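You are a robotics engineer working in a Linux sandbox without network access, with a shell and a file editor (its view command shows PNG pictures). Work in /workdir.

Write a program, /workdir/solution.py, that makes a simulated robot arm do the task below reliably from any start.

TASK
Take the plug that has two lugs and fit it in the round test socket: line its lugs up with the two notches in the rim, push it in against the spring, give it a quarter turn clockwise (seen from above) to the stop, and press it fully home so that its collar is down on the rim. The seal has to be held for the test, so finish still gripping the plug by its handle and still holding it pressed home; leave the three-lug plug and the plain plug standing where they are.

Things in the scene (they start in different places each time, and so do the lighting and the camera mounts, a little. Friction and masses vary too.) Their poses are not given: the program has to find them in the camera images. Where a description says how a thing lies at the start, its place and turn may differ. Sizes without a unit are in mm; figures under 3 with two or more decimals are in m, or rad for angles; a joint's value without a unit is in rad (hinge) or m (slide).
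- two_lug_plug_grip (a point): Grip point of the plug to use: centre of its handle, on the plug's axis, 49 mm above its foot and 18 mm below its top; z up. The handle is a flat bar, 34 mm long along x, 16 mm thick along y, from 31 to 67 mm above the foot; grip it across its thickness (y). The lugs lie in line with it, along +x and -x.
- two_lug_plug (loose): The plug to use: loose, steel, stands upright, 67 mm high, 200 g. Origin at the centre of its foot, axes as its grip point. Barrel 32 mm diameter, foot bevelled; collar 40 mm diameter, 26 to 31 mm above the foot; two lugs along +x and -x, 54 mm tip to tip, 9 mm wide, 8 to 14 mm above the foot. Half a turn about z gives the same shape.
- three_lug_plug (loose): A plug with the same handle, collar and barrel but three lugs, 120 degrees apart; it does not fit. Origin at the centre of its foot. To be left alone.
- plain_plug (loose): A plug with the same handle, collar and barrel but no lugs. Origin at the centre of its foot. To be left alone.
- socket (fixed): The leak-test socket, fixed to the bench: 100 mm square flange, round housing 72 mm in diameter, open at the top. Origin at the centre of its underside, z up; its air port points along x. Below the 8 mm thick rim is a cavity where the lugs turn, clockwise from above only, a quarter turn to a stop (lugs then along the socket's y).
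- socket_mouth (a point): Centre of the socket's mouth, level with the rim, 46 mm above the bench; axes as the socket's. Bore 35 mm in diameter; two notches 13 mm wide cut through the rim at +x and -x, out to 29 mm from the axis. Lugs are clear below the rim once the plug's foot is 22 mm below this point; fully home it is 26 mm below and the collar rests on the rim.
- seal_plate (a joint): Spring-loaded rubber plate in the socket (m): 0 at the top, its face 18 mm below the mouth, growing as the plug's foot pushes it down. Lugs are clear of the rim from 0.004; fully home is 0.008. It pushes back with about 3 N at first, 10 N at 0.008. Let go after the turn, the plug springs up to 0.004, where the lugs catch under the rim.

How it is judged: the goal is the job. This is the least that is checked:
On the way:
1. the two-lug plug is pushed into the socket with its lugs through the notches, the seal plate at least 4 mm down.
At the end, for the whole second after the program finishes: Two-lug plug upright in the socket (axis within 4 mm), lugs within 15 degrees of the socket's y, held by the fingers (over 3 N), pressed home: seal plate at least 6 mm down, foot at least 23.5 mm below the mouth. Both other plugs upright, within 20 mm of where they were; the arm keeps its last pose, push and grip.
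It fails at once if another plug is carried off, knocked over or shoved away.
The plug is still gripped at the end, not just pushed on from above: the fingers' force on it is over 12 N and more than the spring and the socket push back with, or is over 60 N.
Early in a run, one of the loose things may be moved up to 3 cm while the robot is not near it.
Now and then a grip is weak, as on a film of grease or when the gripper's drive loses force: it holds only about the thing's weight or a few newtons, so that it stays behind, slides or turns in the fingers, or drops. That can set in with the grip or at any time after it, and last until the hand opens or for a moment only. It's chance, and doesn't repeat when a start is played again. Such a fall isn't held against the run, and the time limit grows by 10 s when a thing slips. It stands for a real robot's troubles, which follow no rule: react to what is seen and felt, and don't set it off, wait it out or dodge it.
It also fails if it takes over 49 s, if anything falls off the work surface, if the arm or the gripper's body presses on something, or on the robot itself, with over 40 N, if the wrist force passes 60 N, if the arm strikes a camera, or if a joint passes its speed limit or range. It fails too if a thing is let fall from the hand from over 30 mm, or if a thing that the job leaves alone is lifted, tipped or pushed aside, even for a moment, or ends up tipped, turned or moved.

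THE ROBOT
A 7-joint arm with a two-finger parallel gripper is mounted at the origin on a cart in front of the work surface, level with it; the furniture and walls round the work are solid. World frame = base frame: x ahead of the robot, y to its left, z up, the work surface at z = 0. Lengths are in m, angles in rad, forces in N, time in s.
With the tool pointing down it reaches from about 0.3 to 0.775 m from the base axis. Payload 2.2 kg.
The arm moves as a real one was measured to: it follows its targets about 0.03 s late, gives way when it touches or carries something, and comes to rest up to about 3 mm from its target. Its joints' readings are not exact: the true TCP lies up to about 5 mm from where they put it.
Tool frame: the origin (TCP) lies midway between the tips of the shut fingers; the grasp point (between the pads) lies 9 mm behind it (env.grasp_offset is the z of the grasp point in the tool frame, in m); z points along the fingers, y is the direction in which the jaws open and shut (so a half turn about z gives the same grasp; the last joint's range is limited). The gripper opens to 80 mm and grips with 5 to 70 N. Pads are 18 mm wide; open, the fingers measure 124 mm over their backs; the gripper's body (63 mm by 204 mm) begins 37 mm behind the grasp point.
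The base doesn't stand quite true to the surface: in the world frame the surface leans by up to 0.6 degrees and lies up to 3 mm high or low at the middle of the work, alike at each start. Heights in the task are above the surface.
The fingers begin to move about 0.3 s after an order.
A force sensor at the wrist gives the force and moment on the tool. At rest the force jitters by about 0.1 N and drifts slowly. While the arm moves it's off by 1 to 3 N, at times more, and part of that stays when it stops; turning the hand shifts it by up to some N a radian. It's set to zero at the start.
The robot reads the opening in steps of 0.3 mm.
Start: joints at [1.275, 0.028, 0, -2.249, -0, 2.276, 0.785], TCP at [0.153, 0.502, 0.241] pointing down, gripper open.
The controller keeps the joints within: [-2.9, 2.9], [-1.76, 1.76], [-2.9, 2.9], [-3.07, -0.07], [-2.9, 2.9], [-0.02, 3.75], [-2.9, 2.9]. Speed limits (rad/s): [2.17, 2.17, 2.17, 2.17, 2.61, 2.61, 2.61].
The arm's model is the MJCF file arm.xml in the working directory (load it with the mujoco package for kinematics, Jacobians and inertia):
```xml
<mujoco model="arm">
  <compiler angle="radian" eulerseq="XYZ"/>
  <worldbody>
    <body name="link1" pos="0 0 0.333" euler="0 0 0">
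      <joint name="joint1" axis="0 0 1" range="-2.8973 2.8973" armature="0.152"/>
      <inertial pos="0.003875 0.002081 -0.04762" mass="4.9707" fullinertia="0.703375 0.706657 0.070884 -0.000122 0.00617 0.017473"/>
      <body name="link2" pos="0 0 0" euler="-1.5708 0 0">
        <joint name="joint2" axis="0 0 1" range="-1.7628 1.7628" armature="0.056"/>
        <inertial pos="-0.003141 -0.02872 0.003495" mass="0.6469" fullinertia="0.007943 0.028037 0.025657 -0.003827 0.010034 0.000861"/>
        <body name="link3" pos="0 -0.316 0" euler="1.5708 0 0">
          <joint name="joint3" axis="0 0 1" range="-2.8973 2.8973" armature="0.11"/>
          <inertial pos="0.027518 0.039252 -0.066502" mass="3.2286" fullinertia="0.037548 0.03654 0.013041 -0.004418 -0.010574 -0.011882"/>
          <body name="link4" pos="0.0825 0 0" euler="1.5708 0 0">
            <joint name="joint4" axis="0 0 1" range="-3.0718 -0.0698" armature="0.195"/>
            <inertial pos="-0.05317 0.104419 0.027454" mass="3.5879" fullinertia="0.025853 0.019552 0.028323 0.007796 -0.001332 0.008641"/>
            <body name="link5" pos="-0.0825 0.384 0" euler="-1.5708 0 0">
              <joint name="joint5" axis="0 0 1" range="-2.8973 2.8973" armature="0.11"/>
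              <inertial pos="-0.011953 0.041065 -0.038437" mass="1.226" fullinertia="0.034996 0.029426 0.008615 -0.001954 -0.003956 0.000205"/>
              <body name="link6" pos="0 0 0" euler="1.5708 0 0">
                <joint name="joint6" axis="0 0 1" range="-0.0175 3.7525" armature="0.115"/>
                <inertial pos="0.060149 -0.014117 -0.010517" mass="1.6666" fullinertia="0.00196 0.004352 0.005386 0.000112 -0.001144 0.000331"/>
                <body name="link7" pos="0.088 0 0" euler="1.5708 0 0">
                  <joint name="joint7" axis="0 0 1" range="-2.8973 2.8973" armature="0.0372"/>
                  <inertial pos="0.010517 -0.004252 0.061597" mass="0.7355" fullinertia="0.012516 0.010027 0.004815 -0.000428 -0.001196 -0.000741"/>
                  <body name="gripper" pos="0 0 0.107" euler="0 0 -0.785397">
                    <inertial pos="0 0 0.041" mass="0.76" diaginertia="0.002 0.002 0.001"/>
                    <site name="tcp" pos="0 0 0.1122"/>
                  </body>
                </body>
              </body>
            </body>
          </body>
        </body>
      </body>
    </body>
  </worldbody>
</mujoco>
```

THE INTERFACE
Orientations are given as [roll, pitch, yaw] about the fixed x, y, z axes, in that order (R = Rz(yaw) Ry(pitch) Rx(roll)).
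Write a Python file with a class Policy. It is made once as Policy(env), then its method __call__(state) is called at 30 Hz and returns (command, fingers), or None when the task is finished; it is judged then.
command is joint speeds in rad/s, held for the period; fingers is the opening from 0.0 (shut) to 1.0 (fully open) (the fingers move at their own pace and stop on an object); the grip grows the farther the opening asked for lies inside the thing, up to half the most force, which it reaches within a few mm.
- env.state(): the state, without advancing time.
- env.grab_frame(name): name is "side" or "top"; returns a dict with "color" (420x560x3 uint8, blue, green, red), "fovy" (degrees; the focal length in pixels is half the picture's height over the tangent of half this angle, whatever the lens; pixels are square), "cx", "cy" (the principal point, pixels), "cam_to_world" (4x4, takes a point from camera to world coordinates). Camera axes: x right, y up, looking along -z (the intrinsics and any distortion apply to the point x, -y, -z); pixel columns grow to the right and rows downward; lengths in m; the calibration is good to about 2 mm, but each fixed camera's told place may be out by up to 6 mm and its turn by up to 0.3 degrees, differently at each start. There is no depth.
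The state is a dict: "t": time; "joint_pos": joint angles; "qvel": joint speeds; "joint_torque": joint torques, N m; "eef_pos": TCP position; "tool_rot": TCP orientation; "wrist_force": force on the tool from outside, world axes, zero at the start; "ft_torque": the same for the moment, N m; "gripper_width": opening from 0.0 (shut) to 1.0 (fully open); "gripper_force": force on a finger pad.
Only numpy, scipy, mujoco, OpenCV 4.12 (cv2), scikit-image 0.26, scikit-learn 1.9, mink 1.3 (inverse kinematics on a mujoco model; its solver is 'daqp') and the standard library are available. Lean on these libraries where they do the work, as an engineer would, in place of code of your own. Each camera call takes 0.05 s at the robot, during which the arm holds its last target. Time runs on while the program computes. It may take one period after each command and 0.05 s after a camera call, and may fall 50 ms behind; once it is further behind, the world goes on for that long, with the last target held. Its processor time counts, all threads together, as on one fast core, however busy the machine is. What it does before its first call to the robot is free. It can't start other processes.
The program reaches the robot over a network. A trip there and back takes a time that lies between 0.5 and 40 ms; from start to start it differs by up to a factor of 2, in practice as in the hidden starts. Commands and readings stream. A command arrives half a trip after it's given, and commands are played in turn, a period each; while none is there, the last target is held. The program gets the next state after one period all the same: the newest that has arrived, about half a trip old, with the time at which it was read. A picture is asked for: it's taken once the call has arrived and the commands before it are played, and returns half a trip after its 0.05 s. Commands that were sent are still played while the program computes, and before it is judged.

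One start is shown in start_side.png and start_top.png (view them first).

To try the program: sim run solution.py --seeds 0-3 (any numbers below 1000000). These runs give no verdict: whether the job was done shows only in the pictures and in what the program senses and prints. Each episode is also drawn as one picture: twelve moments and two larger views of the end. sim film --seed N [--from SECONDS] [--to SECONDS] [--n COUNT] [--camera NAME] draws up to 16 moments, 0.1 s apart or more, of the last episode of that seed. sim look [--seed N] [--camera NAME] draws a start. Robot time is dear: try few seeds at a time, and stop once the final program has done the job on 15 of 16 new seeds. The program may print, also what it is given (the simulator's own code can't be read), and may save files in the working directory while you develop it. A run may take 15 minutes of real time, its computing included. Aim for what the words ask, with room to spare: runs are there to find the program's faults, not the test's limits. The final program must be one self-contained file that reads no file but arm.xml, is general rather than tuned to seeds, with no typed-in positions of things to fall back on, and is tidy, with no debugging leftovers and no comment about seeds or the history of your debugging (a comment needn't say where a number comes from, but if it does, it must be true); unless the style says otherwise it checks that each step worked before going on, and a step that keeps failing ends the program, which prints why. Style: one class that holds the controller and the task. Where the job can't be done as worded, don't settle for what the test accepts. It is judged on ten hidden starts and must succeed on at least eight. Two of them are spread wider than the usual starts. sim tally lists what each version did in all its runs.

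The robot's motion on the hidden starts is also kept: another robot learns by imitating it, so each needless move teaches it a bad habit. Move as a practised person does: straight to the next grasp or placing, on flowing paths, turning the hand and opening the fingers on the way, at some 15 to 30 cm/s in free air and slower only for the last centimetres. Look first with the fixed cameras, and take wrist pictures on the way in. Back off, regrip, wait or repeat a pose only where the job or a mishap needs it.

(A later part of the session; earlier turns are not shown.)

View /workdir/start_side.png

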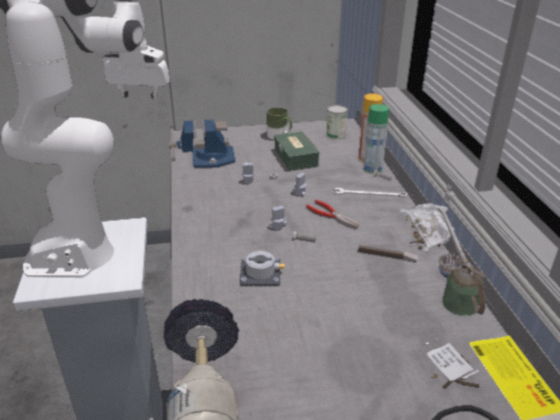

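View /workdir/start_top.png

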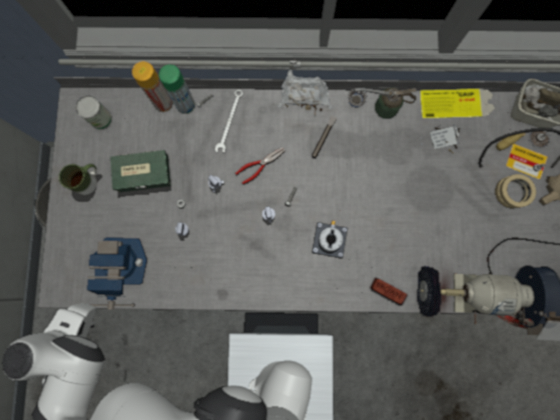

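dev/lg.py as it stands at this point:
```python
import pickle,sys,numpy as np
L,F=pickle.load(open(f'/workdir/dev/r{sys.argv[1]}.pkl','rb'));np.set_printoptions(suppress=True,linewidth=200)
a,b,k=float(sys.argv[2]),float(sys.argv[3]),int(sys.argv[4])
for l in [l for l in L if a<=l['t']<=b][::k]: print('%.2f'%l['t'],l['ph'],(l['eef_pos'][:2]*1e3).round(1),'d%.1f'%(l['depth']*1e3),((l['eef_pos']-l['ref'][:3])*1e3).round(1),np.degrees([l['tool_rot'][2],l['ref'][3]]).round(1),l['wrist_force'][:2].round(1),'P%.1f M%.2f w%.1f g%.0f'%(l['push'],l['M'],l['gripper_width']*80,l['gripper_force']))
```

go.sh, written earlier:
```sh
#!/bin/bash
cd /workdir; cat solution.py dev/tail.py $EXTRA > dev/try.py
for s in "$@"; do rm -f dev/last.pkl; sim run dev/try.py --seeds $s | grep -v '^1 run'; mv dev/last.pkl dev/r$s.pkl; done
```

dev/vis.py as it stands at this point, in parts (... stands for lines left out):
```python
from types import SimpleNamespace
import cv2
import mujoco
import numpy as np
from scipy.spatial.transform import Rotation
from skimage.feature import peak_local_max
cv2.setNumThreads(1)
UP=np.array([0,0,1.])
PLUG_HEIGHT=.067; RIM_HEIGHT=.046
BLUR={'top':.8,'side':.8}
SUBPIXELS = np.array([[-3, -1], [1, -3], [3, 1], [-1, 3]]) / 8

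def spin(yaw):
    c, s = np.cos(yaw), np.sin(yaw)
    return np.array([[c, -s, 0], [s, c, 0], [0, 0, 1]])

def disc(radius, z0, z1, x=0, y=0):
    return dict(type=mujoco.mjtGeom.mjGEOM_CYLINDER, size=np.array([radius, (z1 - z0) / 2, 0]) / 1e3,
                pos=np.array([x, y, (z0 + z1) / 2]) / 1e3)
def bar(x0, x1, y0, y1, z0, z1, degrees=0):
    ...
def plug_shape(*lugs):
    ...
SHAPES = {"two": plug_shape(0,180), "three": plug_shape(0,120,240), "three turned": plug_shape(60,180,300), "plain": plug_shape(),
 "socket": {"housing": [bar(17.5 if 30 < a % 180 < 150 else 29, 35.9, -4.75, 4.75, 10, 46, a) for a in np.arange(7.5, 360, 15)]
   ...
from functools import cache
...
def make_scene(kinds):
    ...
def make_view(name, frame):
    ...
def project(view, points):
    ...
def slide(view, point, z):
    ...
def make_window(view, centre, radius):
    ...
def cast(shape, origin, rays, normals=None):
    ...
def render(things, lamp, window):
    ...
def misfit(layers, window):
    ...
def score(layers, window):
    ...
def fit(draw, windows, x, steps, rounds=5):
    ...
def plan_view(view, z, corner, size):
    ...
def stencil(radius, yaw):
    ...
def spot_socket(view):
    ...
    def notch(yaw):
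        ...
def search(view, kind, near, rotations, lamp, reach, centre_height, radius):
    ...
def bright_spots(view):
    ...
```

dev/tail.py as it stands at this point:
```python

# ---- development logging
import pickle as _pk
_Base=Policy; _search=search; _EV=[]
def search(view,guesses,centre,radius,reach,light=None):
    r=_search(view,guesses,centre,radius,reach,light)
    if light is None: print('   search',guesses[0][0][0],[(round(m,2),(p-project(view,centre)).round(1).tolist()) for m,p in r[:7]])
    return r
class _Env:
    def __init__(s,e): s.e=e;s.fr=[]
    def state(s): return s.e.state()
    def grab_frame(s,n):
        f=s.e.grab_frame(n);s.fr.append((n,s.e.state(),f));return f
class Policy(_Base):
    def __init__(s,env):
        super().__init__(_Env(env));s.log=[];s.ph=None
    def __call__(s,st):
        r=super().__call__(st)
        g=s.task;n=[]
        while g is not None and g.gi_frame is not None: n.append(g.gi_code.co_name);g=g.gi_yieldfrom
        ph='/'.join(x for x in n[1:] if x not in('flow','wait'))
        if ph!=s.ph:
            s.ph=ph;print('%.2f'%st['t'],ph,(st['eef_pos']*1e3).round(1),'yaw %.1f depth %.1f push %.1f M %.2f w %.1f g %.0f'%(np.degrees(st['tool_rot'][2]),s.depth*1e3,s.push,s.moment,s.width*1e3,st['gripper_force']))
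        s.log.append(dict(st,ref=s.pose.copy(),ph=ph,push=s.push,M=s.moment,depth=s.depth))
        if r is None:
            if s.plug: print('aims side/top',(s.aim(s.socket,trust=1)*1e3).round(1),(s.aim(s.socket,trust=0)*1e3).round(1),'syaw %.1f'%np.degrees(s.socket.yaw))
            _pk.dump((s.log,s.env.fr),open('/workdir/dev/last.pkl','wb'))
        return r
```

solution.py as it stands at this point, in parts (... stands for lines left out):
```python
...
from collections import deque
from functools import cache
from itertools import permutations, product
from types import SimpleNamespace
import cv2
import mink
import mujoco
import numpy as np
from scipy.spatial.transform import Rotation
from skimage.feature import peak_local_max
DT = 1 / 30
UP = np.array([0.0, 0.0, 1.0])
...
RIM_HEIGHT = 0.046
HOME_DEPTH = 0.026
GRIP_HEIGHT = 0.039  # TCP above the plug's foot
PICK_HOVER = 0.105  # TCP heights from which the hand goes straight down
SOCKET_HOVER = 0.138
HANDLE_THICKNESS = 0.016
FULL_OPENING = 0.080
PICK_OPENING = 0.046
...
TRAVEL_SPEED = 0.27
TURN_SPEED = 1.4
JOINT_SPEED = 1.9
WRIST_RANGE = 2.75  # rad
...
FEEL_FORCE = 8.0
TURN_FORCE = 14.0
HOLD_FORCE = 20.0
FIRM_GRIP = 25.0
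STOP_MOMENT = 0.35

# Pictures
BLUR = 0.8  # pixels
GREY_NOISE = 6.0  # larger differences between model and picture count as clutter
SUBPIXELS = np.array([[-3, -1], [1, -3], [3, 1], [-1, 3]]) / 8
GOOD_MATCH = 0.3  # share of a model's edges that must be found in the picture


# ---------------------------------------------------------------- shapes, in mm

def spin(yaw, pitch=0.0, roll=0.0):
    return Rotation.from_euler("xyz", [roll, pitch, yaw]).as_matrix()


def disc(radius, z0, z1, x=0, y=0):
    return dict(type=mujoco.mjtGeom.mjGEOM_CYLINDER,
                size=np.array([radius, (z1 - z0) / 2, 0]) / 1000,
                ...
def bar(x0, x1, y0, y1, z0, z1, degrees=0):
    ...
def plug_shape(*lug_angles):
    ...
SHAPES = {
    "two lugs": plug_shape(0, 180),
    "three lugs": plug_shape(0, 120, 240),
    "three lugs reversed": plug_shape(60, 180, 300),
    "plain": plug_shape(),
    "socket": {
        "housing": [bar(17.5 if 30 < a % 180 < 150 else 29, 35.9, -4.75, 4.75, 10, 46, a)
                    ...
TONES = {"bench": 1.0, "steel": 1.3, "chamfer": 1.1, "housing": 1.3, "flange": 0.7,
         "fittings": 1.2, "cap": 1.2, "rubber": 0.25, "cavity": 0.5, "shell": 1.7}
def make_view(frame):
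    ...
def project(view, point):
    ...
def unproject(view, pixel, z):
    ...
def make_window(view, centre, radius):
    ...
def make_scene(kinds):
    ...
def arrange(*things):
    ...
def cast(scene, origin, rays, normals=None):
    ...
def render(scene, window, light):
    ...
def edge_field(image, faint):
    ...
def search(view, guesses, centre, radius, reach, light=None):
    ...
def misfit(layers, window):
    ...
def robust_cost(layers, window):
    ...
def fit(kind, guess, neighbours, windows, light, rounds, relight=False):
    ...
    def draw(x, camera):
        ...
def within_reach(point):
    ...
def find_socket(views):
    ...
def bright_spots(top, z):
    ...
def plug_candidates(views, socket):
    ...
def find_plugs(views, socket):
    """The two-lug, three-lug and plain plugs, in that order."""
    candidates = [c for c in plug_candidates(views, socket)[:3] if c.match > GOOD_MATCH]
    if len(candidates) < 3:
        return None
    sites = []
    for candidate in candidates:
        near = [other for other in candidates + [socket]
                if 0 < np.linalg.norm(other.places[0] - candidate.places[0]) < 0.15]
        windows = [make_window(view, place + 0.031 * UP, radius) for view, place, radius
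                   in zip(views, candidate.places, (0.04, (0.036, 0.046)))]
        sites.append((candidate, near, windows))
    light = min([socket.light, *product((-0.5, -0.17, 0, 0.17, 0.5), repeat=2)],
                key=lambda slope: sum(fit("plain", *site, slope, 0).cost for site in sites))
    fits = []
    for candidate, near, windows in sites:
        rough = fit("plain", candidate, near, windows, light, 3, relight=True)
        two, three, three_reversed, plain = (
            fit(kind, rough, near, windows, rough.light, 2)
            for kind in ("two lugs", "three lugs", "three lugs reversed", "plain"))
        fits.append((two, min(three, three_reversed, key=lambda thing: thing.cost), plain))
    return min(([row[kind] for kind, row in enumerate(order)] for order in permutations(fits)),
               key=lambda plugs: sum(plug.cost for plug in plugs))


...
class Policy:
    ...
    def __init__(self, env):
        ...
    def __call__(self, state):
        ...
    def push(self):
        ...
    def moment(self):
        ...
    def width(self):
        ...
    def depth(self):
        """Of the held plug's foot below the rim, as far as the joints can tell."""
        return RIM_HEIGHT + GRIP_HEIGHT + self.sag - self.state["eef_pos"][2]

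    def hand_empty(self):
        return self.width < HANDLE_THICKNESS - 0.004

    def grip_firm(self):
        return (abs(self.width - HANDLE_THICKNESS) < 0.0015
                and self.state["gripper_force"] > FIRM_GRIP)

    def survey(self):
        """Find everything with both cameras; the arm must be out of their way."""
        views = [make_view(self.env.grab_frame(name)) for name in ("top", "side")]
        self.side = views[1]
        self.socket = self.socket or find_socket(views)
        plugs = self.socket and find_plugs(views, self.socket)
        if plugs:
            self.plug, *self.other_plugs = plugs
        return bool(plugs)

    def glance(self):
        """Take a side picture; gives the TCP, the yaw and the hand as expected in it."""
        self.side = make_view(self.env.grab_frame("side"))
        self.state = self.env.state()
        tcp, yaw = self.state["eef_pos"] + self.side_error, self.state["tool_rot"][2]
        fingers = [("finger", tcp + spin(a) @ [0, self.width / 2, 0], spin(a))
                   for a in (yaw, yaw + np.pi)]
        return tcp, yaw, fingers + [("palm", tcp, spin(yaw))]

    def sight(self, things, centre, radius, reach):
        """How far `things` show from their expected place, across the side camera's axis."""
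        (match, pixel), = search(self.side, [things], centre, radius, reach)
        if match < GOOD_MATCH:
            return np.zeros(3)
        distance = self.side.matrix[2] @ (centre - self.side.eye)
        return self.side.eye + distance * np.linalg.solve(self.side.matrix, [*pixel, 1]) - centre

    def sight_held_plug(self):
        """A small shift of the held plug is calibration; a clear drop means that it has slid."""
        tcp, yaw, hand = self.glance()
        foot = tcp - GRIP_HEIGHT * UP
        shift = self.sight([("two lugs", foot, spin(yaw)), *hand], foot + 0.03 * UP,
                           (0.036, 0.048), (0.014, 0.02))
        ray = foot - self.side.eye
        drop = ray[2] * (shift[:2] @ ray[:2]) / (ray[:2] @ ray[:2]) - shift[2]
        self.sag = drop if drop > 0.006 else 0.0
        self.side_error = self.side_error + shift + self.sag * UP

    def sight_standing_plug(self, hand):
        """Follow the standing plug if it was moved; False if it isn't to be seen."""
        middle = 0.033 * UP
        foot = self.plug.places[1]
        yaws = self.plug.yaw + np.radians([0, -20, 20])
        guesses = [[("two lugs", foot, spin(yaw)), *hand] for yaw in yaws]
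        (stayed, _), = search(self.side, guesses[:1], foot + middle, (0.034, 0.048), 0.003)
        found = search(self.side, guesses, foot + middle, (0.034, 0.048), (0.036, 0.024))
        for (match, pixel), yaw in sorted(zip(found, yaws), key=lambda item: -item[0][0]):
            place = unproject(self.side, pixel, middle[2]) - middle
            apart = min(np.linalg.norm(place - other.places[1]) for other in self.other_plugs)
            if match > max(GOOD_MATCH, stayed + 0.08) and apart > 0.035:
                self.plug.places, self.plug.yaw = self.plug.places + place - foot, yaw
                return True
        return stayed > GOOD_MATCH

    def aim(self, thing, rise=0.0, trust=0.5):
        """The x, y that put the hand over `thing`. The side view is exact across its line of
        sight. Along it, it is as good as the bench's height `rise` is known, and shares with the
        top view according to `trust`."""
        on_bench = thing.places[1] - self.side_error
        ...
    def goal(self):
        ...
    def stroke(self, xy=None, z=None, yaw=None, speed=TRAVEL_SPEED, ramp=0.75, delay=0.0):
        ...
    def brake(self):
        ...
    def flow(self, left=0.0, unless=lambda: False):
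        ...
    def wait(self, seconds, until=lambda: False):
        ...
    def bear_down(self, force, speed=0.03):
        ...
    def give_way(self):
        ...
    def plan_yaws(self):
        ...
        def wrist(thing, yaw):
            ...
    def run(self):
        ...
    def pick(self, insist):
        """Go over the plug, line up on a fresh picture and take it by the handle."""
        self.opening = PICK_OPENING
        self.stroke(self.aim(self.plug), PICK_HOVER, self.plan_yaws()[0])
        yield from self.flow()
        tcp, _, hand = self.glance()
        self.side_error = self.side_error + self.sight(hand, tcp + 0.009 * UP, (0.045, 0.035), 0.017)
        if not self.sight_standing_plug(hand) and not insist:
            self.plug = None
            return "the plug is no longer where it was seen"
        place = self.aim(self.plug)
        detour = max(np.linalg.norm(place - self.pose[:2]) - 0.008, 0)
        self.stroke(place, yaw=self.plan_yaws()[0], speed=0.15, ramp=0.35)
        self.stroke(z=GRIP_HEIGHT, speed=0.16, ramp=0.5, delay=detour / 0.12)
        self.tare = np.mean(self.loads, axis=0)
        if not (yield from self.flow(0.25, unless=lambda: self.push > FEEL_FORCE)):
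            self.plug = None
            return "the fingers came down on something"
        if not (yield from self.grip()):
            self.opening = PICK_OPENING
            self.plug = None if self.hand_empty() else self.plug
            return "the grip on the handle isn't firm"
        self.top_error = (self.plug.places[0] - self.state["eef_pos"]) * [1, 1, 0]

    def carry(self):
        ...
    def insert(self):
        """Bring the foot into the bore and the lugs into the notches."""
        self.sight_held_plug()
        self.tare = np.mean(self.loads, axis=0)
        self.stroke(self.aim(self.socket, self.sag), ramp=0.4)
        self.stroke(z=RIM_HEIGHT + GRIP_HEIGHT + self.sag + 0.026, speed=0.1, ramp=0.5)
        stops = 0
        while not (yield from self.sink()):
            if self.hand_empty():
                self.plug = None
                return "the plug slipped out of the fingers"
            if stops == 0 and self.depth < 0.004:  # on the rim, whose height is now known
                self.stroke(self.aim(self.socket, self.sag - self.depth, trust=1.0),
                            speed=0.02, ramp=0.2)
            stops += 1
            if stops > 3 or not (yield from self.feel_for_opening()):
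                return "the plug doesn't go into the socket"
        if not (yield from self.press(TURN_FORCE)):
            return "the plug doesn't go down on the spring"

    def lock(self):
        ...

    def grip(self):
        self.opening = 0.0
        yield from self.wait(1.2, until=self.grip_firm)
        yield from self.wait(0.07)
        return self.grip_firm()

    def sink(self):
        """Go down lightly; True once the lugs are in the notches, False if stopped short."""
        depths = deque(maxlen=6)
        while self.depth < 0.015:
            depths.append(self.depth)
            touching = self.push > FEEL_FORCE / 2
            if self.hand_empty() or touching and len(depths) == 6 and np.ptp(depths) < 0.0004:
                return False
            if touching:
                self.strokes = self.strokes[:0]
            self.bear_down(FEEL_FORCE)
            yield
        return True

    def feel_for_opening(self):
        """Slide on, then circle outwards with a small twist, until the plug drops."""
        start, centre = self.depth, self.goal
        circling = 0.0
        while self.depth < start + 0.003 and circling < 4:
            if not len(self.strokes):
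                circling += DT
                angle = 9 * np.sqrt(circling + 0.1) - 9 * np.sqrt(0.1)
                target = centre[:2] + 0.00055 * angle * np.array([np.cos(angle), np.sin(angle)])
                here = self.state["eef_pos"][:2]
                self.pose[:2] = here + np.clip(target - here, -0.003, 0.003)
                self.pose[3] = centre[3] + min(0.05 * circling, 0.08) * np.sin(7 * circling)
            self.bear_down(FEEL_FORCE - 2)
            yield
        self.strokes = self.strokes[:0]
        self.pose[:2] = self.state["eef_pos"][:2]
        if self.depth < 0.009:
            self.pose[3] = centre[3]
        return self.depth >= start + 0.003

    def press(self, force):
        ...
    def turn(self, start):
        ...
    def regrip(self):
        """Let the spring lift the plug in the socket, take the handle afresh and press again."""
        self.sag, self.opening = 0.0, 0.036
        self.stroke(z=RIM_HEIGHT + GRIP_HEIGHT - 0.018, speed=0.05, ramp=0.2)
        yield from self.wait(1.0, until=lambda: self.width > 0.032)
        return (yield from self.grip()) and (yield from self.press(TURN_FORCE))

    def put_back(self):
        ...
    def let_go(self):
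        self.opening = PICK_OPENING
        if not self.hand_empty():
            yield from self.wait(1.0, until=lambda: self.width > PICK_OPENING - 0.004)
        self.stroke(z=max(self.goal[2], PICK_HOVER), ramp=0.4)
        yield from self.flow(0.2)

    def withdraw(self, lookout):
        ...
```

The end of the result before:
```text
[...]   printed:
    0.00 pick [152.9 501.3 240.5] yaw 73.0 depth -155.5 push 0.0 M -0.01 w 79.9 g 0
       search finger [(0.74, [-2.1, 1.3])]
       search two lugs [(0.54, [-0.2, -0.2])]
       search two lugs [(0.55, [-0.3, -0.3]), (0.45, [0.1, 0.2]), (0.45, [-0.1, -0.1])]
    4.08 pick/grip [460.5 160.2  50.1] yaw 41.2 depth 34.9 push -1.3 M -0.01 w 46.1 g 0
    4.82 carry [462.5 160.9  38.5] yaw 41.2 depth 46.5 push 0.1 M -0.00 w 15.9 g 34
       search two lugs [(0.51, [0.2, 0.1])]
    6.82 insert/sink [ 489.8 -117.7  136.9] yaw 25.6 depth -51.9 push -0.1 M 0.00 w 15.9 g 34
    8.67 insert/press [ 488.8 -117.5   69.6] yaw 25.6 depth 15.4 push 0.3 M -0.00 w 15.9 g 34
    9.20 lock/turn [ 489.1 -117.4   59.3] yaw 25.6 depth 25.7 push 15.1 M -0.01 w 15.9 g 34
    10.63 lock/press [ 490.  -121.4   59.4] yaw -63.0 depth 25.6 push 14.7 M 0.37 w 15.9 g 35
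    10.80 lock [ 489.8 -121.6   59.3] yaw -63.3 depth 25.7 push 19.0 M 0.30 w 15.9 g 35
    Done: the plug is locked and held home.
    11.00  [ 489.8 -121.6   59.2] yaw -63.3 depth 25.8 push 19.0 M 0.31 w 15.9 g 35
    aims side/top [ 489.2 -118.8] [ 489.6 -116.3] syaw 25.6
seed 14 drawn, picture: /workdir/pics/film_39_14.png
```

```bash
cd /workdir/dev; cat > ov.py <<'E'
import sys,pickle;sys.path.insert(0,'..')
from solution import *
cols=[]
for s in sys.argv[1:]:
    L,F=pickle.load(open(f'r{s}.pkl','rb'));c=[]
    for n,st,f in F[2:4]:
        v=make_view(f);u,w=project(v,st['eef_pos']-.03*UP).astype(int);k=8
        im=cv2.resize(f['color'][w-32:w+32,u-22:u+22],None,fx=k,fy=k,interpolation=cv2.INTER_CUBIC)
        im=cv2.convertScaleAbs(im,alpha=1.3);cv2.putText(im,s,(5,25),0,.8,(0,255,255),2)
        for a in(1,-1):
            p=project(v,st['eef_pos']+spin(st['tool_rot'][2])@[0,a*st['gripper_width']*.04,.009]);cv2.circle(im,((p-[u-22,w-32]+.5)*k).astype(int),3,(0,0,255),-1)
        c.append(im)
    cols.append(np.vstack(c))
cv2.imwrite('z.png',np.hstack(cols))
E
python ov.py 2 5 7 10 11; python lg.py 11 9 10.2 2
```

View /workdir/dev/z.png

```text
9.03 insert/sink [ 382.1 -204.9] d-0.9 [-0.5  0.4  0.9] [-31.8 -31.7] [-1.1  0.5] P0.0 M-0.01 w15.9 g35
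9.09 insert/sink [ 382.5 -205.1] d-0.1 [-0.   0.1  0.8] [-31.8 -31.7] [-1.3  1.1] P3.2 M0.01 w15.9 g35
9.16 insert/sink [ 382.7 -205.3] d-0.1 [ 0.2 -0.   1.6] [-31.8 -31.7] [-2.   1.2] P6.3 M0.01 w15.9 g35
9.22 insert/feel_for_opening [ 382.8 -205.3] d-0.0 [ 0.2 -0.1  1.9] [-31.8 -31.7] [-1.3  1. ] P4.8 M-0.01 w15.9 g23
9.29 insert/feel_for_opening [ 382.7 -205.3] d0.5 [ 0.1 -0.6  1.8] [-31.8 -31.7] [-1.   1.4] P3.9 M-0.00 w15.9 g16
9.36 insert/feel_for_opening [ 382.7 -205.2] d1.2 [ 0.  -1.1  1.5] [-31.8 -31.7] [-1.3  0.9] P3.7 M-0.00 w15.9 g15
9.43 insert/feel_for_opening [ 382.8 -205. ] d1.7 [ 0.1 -1.2  1.4] [-31.8 -31.7] [-1.4  1. ] P3.9 M-0.00 w15.9 g15
9.49 insert/feel_for_opening [ 382.9 -204.8] d2.1 [-0.1 -1.2  1.5] [-31.8 -31.6] [-1.   1.1] P3.8 M-0.01 w15.9 g15
9.56 insert/feel_for_opening [ 383.1 -204.5] d2.4 [ 0.3 -1.5  1.7] [-31.7 -31.4] [-1.2  0.5] P3.7 M-0.01 w15.9 g15
9.62 insert/feel_for_opening [ 383.2 -204.1] d2.7 [ 1.1 -1.3  1.7] [-31.5 -31.2] [-1.1  0.8] P3.7 M-0.00 w15.9 g15
9.69 insert/sink [ 383.2 -204. ] d3.1 [0.  0.  1.8] [-31.3 -31.7] [-1.1  1.3] P6.2 M0.00 w15.9 g35
9.76 insert/sink [ 383.3 -204. ] d3.1 [ 0.1 -0.1  2.1] [-31.7 -31.7] [-2.1  2.2] P6.8 M-0.01 w15.9 g35
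9.82 insert/sink [ 383.4 -204.1] d3.1 [ 0.2 -0.1  2.3] [-31.8 -31.7] [-2.   1.9] P7.2 M0.01 w15.9 g35
9.89 insert/feel_for_opening [ 383.5 -204.1] d3.1 [ 0.  -0.5  2. ] [-31.8 -31.6] [-2.2  1.9] P7.1 M0.00 w15.9 g35
9.96 insert/feel_for_opening [ 383.6 -204.1] d3.1 [ 0.4 -1.   1.8] [-31.8 -31.4] [-2.2  1.7] P7.1 M0.00 w15.9 g35
10.03 insert/feel_for_opening [ 383.6 -204.1] d3.1 [ 1.  -1.2  1.7] [-31.5 -31.2] [-1.5  1. ] P6.1 M-0.01 w15.9 g35
10.09 insert/feel_for_opening [ 383.7 -204.1] d3.0 [ 1.7 -0.9  1.8] [-31.3 -31. ] [-0.6  0.9] P5.9 M-0.01 w15.9 g35
10.16 insert/feel_for_opening [ 383.7 -204.1] d3.1 [ 2.2 -0.3  1.8] [-31.1 -31. ] [-0.8  0.9] P5.8 M-0.01 w15.9 g35
```

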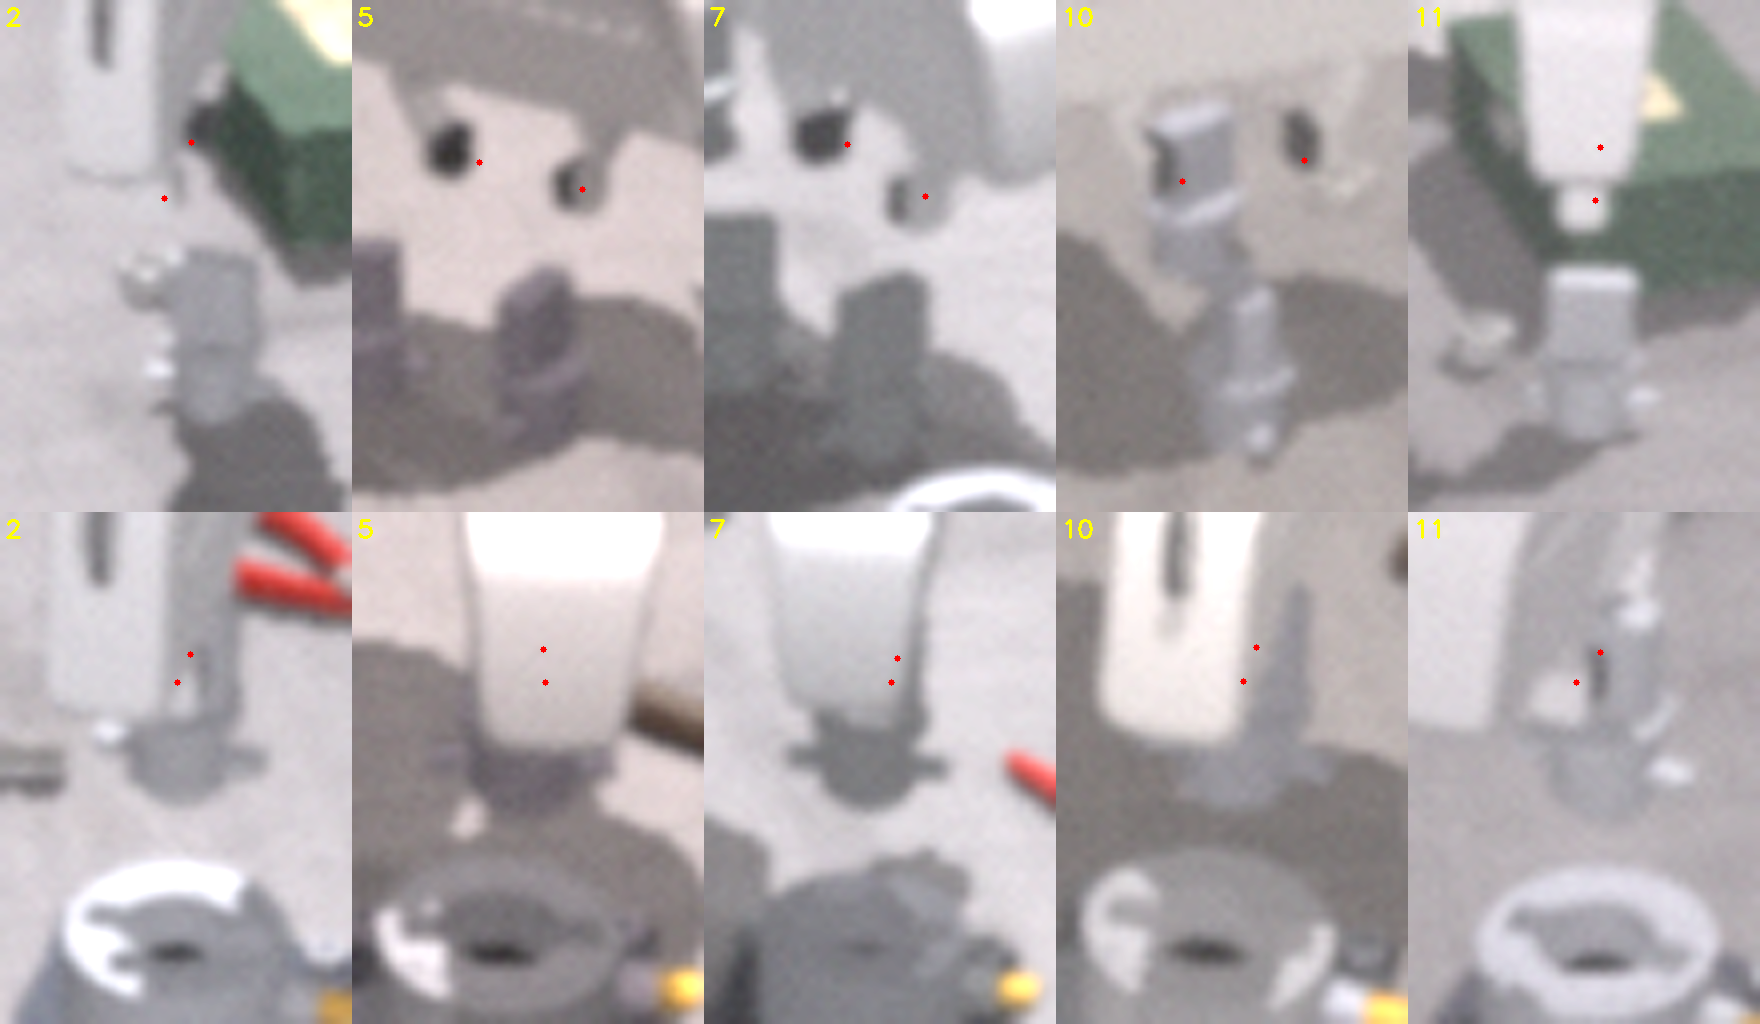

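```bash
cd /workdir/dev; cat > t8.py <<'E'
import sys,pickle,os;sys.path.insert(0,'..')
import solution as P
from solution import *
seeds=[0,1,2,3,5,7,9,10,11,14]
pad={0:(-1.2,.1),1:(1.2,1.4),2:(1,-2),3:(1.2,1.9),5:(-2.7,-1.2),7:(-2.7,-.4),9:(-3.1,-1.1),10:(-1.6,-2.3),11:(-1,-1),14:(-2.1,1.3)}
mv={2:(4.5,-2.1),3:(7.1,.9),9:(5.1,-.3)}
def hand(st,off=0):
    p=st['eef_pos']+off;y=st['tool_rot'][2];w=st['gripper_width']*.04
    return [('finger',p+spin(a)@[0,w,0],spin(a)) for a in(y,y+np.pi)]+[('palm',p,spin(y))]
cases=[]
for s in seeds:
    L,F=pickle.load(open(f'r{s}.pkl','rb'));V=[make_view(f[2]) for f in F]
    pl=find_plugs(V[:2],find_socket(V[:2]))[0]
    p=F[1][1]['eef_pos']+.009*UP;(m,px),=search(V[1],[hand(F[1][1])],p,(.06,.035),.017)
    print(s,'start pads',round(m,2),(px-project(V[1],p)).round(1),pad[s])
    cases.append((V[2],[('two lugs',pl.places[1],spin(pl.yaw))]+hand(F[2][1]),pl.places[1]+.033*UP,(.036,.024)))
    st=F[3][1];foot=st['eef_pos']-.039*UP
    cases.append((V[3],[('two lugs',foot,spin(st['tool_rot'][2]))]+hand(st),foot+.03*UP,(.018,.02)))
for faint,bl in((3,0),(2,0),(1.2,0),(2,.6),(1.2,.6),(.7,.6),(1,.9)):
    R=[]
    for v,th,c,reach in cases:
        w=make_window(v,c,(.036,.048));r=make_window(v,c,np.add((.036,.048),reach));im=r.colours.reshape(*r.size,3)
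        if bl: im=cv2.GaussianBlur(im,(0,0),bl)
        mo=edge_field(render(arrange(*th),w,(0,0))[:,1].reshape(w.size),.4)
        M=cv2.matchTemplate(edge_field(im,faint),mo,cv2.TM_CCORR)/(np.linalg.norm(mo,axis=2).sum()+3)
        i=np.unravel_index(M.argmax(),M.shape);g=np.indices(M.shape);R.append((M.max(),M[np.hypot(g[0]-i[0],(g[1]-i[1])*1.3)>4].max()))
    R=np.array(R);print(faint,bl);print('  stand',R[::2].T.round(2).tolist().__repr__()[:0],*['%.2f/%.2f'%tuple(x) for x in R[::2]]);print('  held  ',*['%.2f/%.2f'%tuple(x) for x in R[1::2]])
E
OPENBLAS_NUM_THREADS=1 python t8.py
```

```text
0 start pads 0.68 [-1.4 -0.2] (-1.2, 0.1)
1 start pads 0.7 [0.8 1.3] (1.2, 1.4)
2 start pads 0.71 [-0.9 -1.4] (1, -2)
3 start pads 0.72 [0.9 2.9] (1.2, 1.9)
5 start pads 0.61 [-2.7 -0.9] (-2.7, -1.2)
7 start pads 0.64 [-2.6  0.2] (-2.7, -0.4)
9 start pads 0.7 [-3.7 -0.9] (-3.1, -1.1)
10 start pads 0.66 [-1.9 -2.1] (-1.6, -2.3)
11 start pads 0.67 [-2.1 -1.1] (-1, -1)
14 start pads 0.66 [-2.6  1.7] (-2.1, 1.3)
3 0
  stand  0.50/0.18 0.38/0.22 0.31/0.18 0.61/0.15 0.36/0.18 0.37/0.14 0.44/0.26 0.34/0.23 0.40/0.21 0.53/0.22
  held   0.64/0.20 0.64/0.27 0.52/0.25 0.55/0.36 0.37/0.29 0.76/0.25 0.55/0.18 0.44/0.35 0.25/0.16 0.49/0.20
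2 0
  stand  0.54/0.19 0.41/0.23 0.34/0.19 0.66/0.16 0.38/0.19 0.39/0.16 0.45/0.27 0.38/0.26 0.42/0.22 0.59/0.24
  held   0.67/0.22 0.68/0.29 0.54/0.27 0.59/0.39 0.40/0.32 0.78/0.27 0.57/0.20 0.48/0.38 0.28/0.16 0.52/0.21
1.2 0
  stand  0.56/0.19 0.43/0.25 0.35/0.21 0.69/0.16 0.40/0.21 0.40/0.18 0.46/0.28 0.40/0.28 0.43/0.23 0.63/0.26
  held   0.70/0.25 0.69/0.30 0.56/0.29 0.62/0.42 0.43/0.34 0.79/0.28 0.58/0.21 0.51/0.40 0.30/0.17 0.54/0.22
2 0.6
  stand  0.53/0.23 0.42/0.23 0.34/0.21 0.67/0.21 0.39/0.21 0.40/0.20 0.49/0.29 0.39/0.30 0.44/0.24 0.62/0.29
  held   0.70/0.23 0.68/0.32 0.55/0.30 0.62/0.41 0.43/0.34 0.78/0.27 0.56/0.21 0.55/0.45 0.28/0.18 0.53/0.23
1.2 0.6
  stand  0.55/0.23 0.44/0.25 0.36/0.22 0.71/0.22 0.41/0.24 0.42/0.32 0.50/0.31 0.42/0.33 0.46/0.25 0.68/0.32
  held   0.73/0.26 0.70/0.34 0.57/0.33 0.66/0.45 0.46/0.37 0.79/0.30 0.58/0.23 0.59/0.48 0.31/0.19 0.56/0.26
0.7 0.6
  stand  0.56/0.25 0.45/0.26 0.36/0.23 0.72/0.24 0.41/0.25 0.43/0.34 0.51/0.32 0.44/0.35 0.47/0.26 0.70/0.34
  held   0.74/0.29 0.71/0.35 0.58/0.35 0.68/0.47 0.48/0.39 0.80/0.32 0.59/0.24 0.61/0.50 0.33/0.19 0.57/0.28
1 0.9
  stand  0.53/0.27 0.44/0.26 0.34/0.25 0.69/0.27 0.40/0.26 0.45/0.35 0.52/0.29 0.42/0.39 0.47/0.25 0.68/0.37
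  held   0.75/0.31 0.69/0.39 0.57/0.36 0.66/0.46 0.47/0.37 0.77/0.35 0.56/0.28 0.66/0.52 0.31/0.20 0.56/0.31
```

```bash
cd /workdir; python - <<'E'
s=open('solution.py').read()
def rep(a,b):
    global s
    assert s.count(a)==1,a
    s=s.replace(a,b)
def between(a,b,new):
    global s
    i=s.index(a);j=s.index(b,i);s=s[:i]+new+s[j:]
rep('''GOOD_MATCH = 0.3  # share of a model's edges that must be found in the picture
''','''FAINT_MATCH, GOOD_MATCH, CLEAR_MATCH = 0.24, 0.3, 0.45  # share of a model's edges that are found
''')
rep('3), 3.0)','3), 1.5 if light is None else 3.0)')
between('    def survey(self)','    def sight_held_plug','''    def survey(self):
        """Find everything with both cameras; the arm must be out of their way."""
        top = make_view(self.env.grab_frame("top"))
        self.sight_pads(0.02)
        self.socket = self.socket or find_socket((top, self.side))
        plugs = self.socket and find_plugs((top, self.side), self.socket)
        if plugs:
            self.plug, *self.other_plugs = plugs
        return bool(plugs)

    def glance(self):
        """Take a side picture; gives the TCP, the yaw and the hand as expected in it."""
        self.side = make_view(self.env.grab_frame("side"))
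        self.state = self.env.state()
        tcp, yaw = self.state["eef_pos"] + self.side_error, self.state["tool_rot"][2]
        fingers = [("finger", tcp + spin(a) @ [0, self.width / 2, 0], spin(a))
                   for a in (yaw, yaw + np.pi)]
        return tcp, yaw, fingers + [("palm", tcp, spin(yaw))]

    def sight(self, things, centre, radius, reach, least_match):
        """How far `things` show from their expected place, across the side camera's axis;
        nothing if they are hidden."""
        (match, pixel), = search(self.side, [things], centre, radius, reach)
        if match < least_match:
            return np.zeros(3)
        distance = self.side.matrix[2] @ (centre - self.side.eye)
        return self.side.eye + distance * np.linalg.solve(self.side.matrix, [*pixel, 1]) - centre

    def sight_pads(self, reach):
        """Tie the side camera to the joints by the black finger pads; gives the hand."""
        tcp, _, hand = self.glance()
        pads = tcp - self.env.grasp_offset * UP
        self.side_error += self.sight(hand, pads, (0.058, 0.035), reach, CLEAR_MATCH)
        return hand

''')
rep('(0.036, 0.048), (0.014, 0.02))','PLUG_WINDOW, (0.014, 0.02), FAINT_MATCH)')
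rep('drop > 0.006','drop > 0.008')
rep('self.side_error = self.side_error + shift','self.side_error += shift')
rep('(0.04, (0.036, 0.046))','(0.04, PLUG_WINDOW)')
rep('SUBPIXELS = ','PLUG_WINDOW = (0.036, 0.047)  # half width and height that hold a plug in the side view, m\nSUBPIXELS = ')
between('    def sight_standing_plug','    def aim(','''    def sight_standing_plug(self, hand):
        """Follow the standing plug if it was moved; False if it isn't to be seen."""
        foot = self.plug.places[1]
        middle = foot + 0.033 * UP
        guess = [[("two lugs", foot, spin(self.plug.yaw)), *hand]]
        (stayed, _), = search(self.side, guess, middle, PLUG_WINDOW, 0.002)
        (moved, pixel), = search(self.side, guess, middle, PLUG_WINDOW, (0.036, 0.024))
        shift = unproject(self.side, pixel, middle[2]) - middle
        apart = min(np.linalg.norm(foot + shift - other.places[1]) for other in self.other_plugs)
        nudged = 0.005 < np.linalg.norm(shift) < 0.012
        if moved > GOOD_MATCH and (moved > stayed + 0.1 or nudged) and apart > 0.035:
            self.plug.places = self.plug.places + shift
            return True
        return stayed > FAINT_MATCH

''')
between('''        tcp, _, hand = self.glance()
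        self.side_error = self''','            self.plug = None','''        yield from self.wait(1.0, until=self.hand_open)
        if not self.sight_standing_plug(self.sight_pads(0.009)) and not insist:
''')
rep('''    def grip_firm''','''    def hand_open(self):
        return self.width > self.opening - 0.004

    def grip_firm''')
rep('until=lambda: self.width > 0.032','until=self.hand_open')
rep('until=lambda: self.width > PICK_OPENING - 0.004','until=self.hand_open')
rep('self.wait(1.2, until=self.grip_firm)','self.wait(1.0, until=self.grip_firm)')
rep('self.aim(self.socket, self.sag), ramp','self.aim(self.socket, self.sag, trust=0.7), ramp')
rep('"""Bring the foot into the bore and the lugs into the notches."""','"""Bring the foot into the bore, the lugs through the notches and the collar down."""')
rep('''        if not (yield from self.press(TURN_FORCE)):
            return "the plug doesn't go down on the spring"
''','')
between('    def sink(self)','    def feel_for','''    def sink(self):
        """Go down until stopped, lightly until the lugs are in; True if the plug is then home."""
        depths = deque(maxlen=5)
        unloaded = self.depth
        while not self.hand_empty() and self.depth < HOME_DEPTH + 0.014 + self.sag:
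            depths.append(self.depth)
            lugs_in = self.depth > 0.012
            if self.push < 6:
                unloaded = self.depth
            if self.push > 4:
                self.strokes = self.strokes[:0]
            still = len(depths) == depths.maxlen and np.ptp(depths) < 0.0004
            if still and self.push > (TURN_FORCE - 1 if lugs_in else 5):
                felt_spring = self.depth - unloaded > 0.0025
                return lugs_in and (felt_spring or self.depth > HOME_DEPTH - 0.005 + self.sag)
            self.bear_down(TURN_FORCE + 2 if lugs_in else FEEL_FORCE)
            if lugs_in:
                self.give_way()
            yield
        return False

''')
rep('''def spin(yaw, pitch=0.0, roll=0.0):
    return Rotation.from_euler("xyz", [roll, pitch, yaw]).as_matrix()''','''def spin(yaw):
    return Rotation.from_rotvec(yaw * UP).as_matrix()''')
open('solution.py','w').write(s)
E
cd dev; sed -i 's/def __init__(s,e): s.e=e;s.fr=\[\]/def __init__(s,e): s.e=e;s.fr=[];s.grasp_offset=e.grasp_offset/' tail.py
cat > injA.py <<'E'
# test: plug "not seen" once (re-survey), 6 degree yaw error and 5 mm aim error, grip "gives" mid-turn
_B2=Policy
class Policy(_B2):
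    n=0;weak=0
    def sight_standing_plug(s,h):
        s.n+=1
        if s.n==1: s.socket.yaw+=np.radians(7);return False
        return super().sight_standing_plug(h)
    def sight_held_plug(s):
        super().sight_held_plug();s.side_error+=[.005,0,0];s.y0=s.pose[3]
    def grip_firm(s):
        if s.ph=='lock/turn' and s.weak==0 and s.y0-s.pose[3]>.6: s.weak=1
        if s.weak==1 and s.opening==0 and s.ph=='lock/turn': return False
        if s.weak==1: s.weak=2
        return super().grip_firm()
E
cat > injB.py <<'E'
# test: first insertion declared failed (put back); second grip is 12 mm high, like a plug that slid
_B2=Policy
class Policy(_B2):
    n=0
    def sight_held_plug(s):
        super().sight_held_plug();print('sag',s.sag)
        if s.n==0: s.side_error+=[0.012,0,0]
    def feel_for_opening(s):
        s.n+=1
        if s.n==1: return False
        return (yield from super().feel_for_opening())
    def grip(s):
        if s.n==1:
            s.n=2;s.stroke(z=GRIP_HEIGHT+.012,ramp=.2)
        return (yield from super().grip())
E
EXTRA=dev/injA.py ./go.sh 4 | cut -c1-150; EXTRA=dev/injB.py ./go.sh 6 | cut -c1-150
```

```text
seed 4: ran (24.42 s, 1.96 s of it while the program computed)
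  peaks (forces smoothed over 0.04 s; joint_speed as a share of its limit): {'wrist_N': 18.53, 'joint_speed': 0.64}
  printed:
       search finger [(0.68, [-2.3, -0.3])]
    0.00 pick [152.9 501.3 240.5] yaw 73.0 depth -155.6 push 0.0 M 0.01 w 79.9 g 0
       search finger [(0.64, [0.3, 0.3])]
    Attempt 1: the plug is no longer where it was seen.
    3.48 let_go [490.3 292.  105.3] yaw 153.7 depth -20.3 push -0.0 M -0.01 w 46.1 g 0
    3.73 withdraw [490.2 292.1 105.3] yaw 153.7 depth -20.3 push 0.1 M -0.02 w 46.1 g 0
       search finger [(0.73, [-0.3, 0.2])]
    5.89 pick [153.1 501.2 240.6] yaw 73.0 depth -155.6 push -0.3 M 0.00 w 46.1 g 0
       search finger [(0.63, [0.4, -0.2])]
       search two lugs [(0.52, [-0.4, 0.4])]
       search two lugs [(0.52, [-0.3, -0.3])]
    9.82 pick/grip [505.8 283.4  49.5] yaw 153.4 depth 35.5 push -1.3 M -0.00 w 46.1 g 0
    10.56 carry [507.5 284.3  38.8] yaw 153.4 depth 46.2 push 0.4 M -0.00 w 15.9 g 35
       search two lugs [(0.64, [0.4, 0.3])]
    13.19 insert/sink [ 591.5 -153.6  136.8] yaw 158.0 depth -51.9 push 0.1 M 0.00 w 15.9 g 35
    14.55 insert/feel_for_opening [ 585.7 -152.7   85.6] yaw 157.9 depth -0.6 push 5.7 M -0.00 w 15.9 g 35
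    15.78 insert/sink [ 588.8 -153.4   82.4] yaw 158.9 depth 2.6 push 0.3 M -0.00 w 15.9 g 35
    16.15 insert/feel_for_opening [ 589.4 -153.1   77.6] yaw 157.9 depth 7.4 push 5.7 M 0.01 w 15.9 g 35
    17.85 insert/sink [ 588.3 -152.5   74.4] yaw 154.6 depth 10.6 push 0.9 M -0.01 w 15.9 g 35
    18.62 lock/turn [ 588.9 -152.7   60.1] yaw 155.2 depth 24.9 push 13.0 M -0.01 w 15.9 g 35
    Renewing the grip in the socket.
    19.08 lock/regrip [ 591.1 -154.1   60.1] yaw 124.6 depth 24.9 push 14.7 M 0.07 w 15.9 g 35
    19.62 lock/regrip/grip [ 590.8 -153.5   67.2] yaw 119.7 depth 17.8 push 2.4 M 0.01 w 33.8 g 0
    20.25 lock/regrip/press [ 590.5 -153.3   67. ] yaw 119.7 depth 18.0 push 1.5 M 0.01 w 15.9 g 35
    20.65 lock/turn [ 590.6 -153.3   62.8] yaw 119.7 depth 22.2 push 14.3 M 0.01 w 15.9 g 35
    22.72 lock/press [ 589.  -153.1   63. ] yaw 58.6 depth 22.0 push 14.6 M 0.37 w 15.6 g 35
    22.92 lock [ 588.8 -153.    62.8] yaw 58.4 depth 22.2 push 19.3 M 0.48 w 15.6 g 35
    Done: the plug is locked and held home.
    23.12  [ 588.8 -153.    62.8] yaw 58.4 depth 22.2 push 19.3 M 0.48 w 15.6 g 35
    aims side/top [ 584.8 -153.3] [ 585.8 -150. ] syaw 338.0
seed 4 drawn, picture: /workdir/pics/film_40_4.png
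seed 6: ran (37.98 s, 1.11 s of it while the program computed)
  peaks (forces smoothed over 0.04 s; joint_speed as a share of its limit): {'wrist_N': 18.56, 'joint_speed': 0.62}
  printed:
       search finger [(0.69, [1.2, -0.3])]
    0.00 pick [152.9 501.3 240.5] yaw 73.0 depth -155.6 push 0.0 M 0.00 w 79.9 g 0
       search finger [(0.0, [-3.4, -3.4])]
       search two lugs [(0.44, [-0.4, -0.3])]
       search two lugs [(0.44, [0.1, -0.4])]
    4.79 pick/grip/grip [557.5  73.1  49.4] yaw -15.7 depth 35.6 push -0.7 M 0.00 w 46.1 g 0
    5.53 carry [559.2  73.3  38.6] yaw -15.7 depth 46.4 push -0.4 M -0.01 w 15.9 g 35
       search two lugs [(0.48, [-0.2, -1.6])]
    sag 0.0
    7.26 insert/sink [ 581.6 -135.   137. ] yaw -8.2 depth -52.0 push -0.1 M 0.00 w 15.9 g 23
    Attempt 1: the plug doesn't go into the socket.
    9.34 put_back [ 569.9 -137.9   77.7] yaw -8.2 depth 7.3 push 6.2 M 0.00 w 15.9 g 23
    13.11 let_go [558.6  73.1  31.1] yaw -8.2 depth 53.9 push 11.8 M -0.02 w 15.9 g 28
    14.18 pick [562.8  73.7  91.3] yaw -8.1 depth -6.3 push 4.6 M 0.01 w 46.1 g 0
       search finger [(0.0, [-3.4, -3.4])]
       search two lugs [(0.4, [-0.4, -1.4])]
       search two lugs [(0.38, [0.1, -1.1])]
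    15.56 pick/grip/grip [546.9  77.5  49.5] yaw -8.2 depth 35.5 push -0.9 M -0.00 w 46.1 g 0
    16.29 carry [548.5  77.7  50.6] yaw -8.2 depth 34.4 push -0.9 M -0.01 w 15.9 g 35
       search two lugs [(0.39, [-0.9, 4.7])]
    sag 0.014352428964116171
    18.06 insert/sink [ 569.3 -138.7  137. ] yaw -8.2 depth -37.7 push 0.1 M -0.01 w 15.9 g 35
    19.44 insert/feel_for_opening/feel_for_opening [ 567.6 -151.1   97.3] yaw -8.1 depth 2.0 push 6.6 M 0.01 w 15.9 g 35
    Attempt 2: the plug doesn't go into the socket.
    23.81 put_back [ 568.1 -152.4   97.3] yaw -7.3 depth 2.1 push 6.1 M 0.01 w 15.9 g 35
    27.14 let_go [547.9  77.5  50.3] yaw -8.2 depth 49.1 push 31.6 M 0.03 w 15.6 g 35
    28.18 pick [552.   78.2  90.2] yaw -8.1 depth 9.1 push 3.3 M 0.01 w 46.1 g 0
       search finger [(0.0, [-3.4, -3.4])]
       search two lugs [(0.34, [0.1, -0.1])]
       search two lugs [(0.35, [0.2, -0.3])]
    29.56 pick/grip/grip [548.5  75.6  49.4] yaw -8.3 depth 50.0 push -0.4 M 0.00 w 46.1 g 0
    30.29 carry [550.4  75.7  38.6] yaw -8.3 depth 60.7 push 0.6 M 0.00 w 15.9 g 35
       search two lugs [(0.43, [-0.7, 0.6])]
    sag 0.0
    32.06 insert/sink [ 570.8 -139.4  137. ] yaw -8.2 depth -52.0 push 0.0 M -0.00 w 15.9 g 35
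    34.48 lock/turn [ 572.1 -138.5   59.3] yaw -8.1 depth 25.7 push 13.6 M 0.01 w 15.9 g 35
    36.35 lock/press [ 583.  -130.9   59.1] yaw -102.3 depth 25.9 push 15.4 M 0.36 w 15.9 g 35
    36.48 lock [ 582.9 -130.9   59. ] yaw -102.5 depth 26.0 push 19.4 M 0.33 w 15.9 g 35
    Done: the plug is locked and held home.
    36.68  [ 582.9 -130.9   59. ] yaw -102.5 depth 26.0 push 19.5 M 0.33 w 15.9 g 35
    aims side/top [ 572.9 -138. ] [ 572.4 -139.5] syaw -8.1
seed 6 drawn, picture: /workdir/pics/film_41_6.png
```

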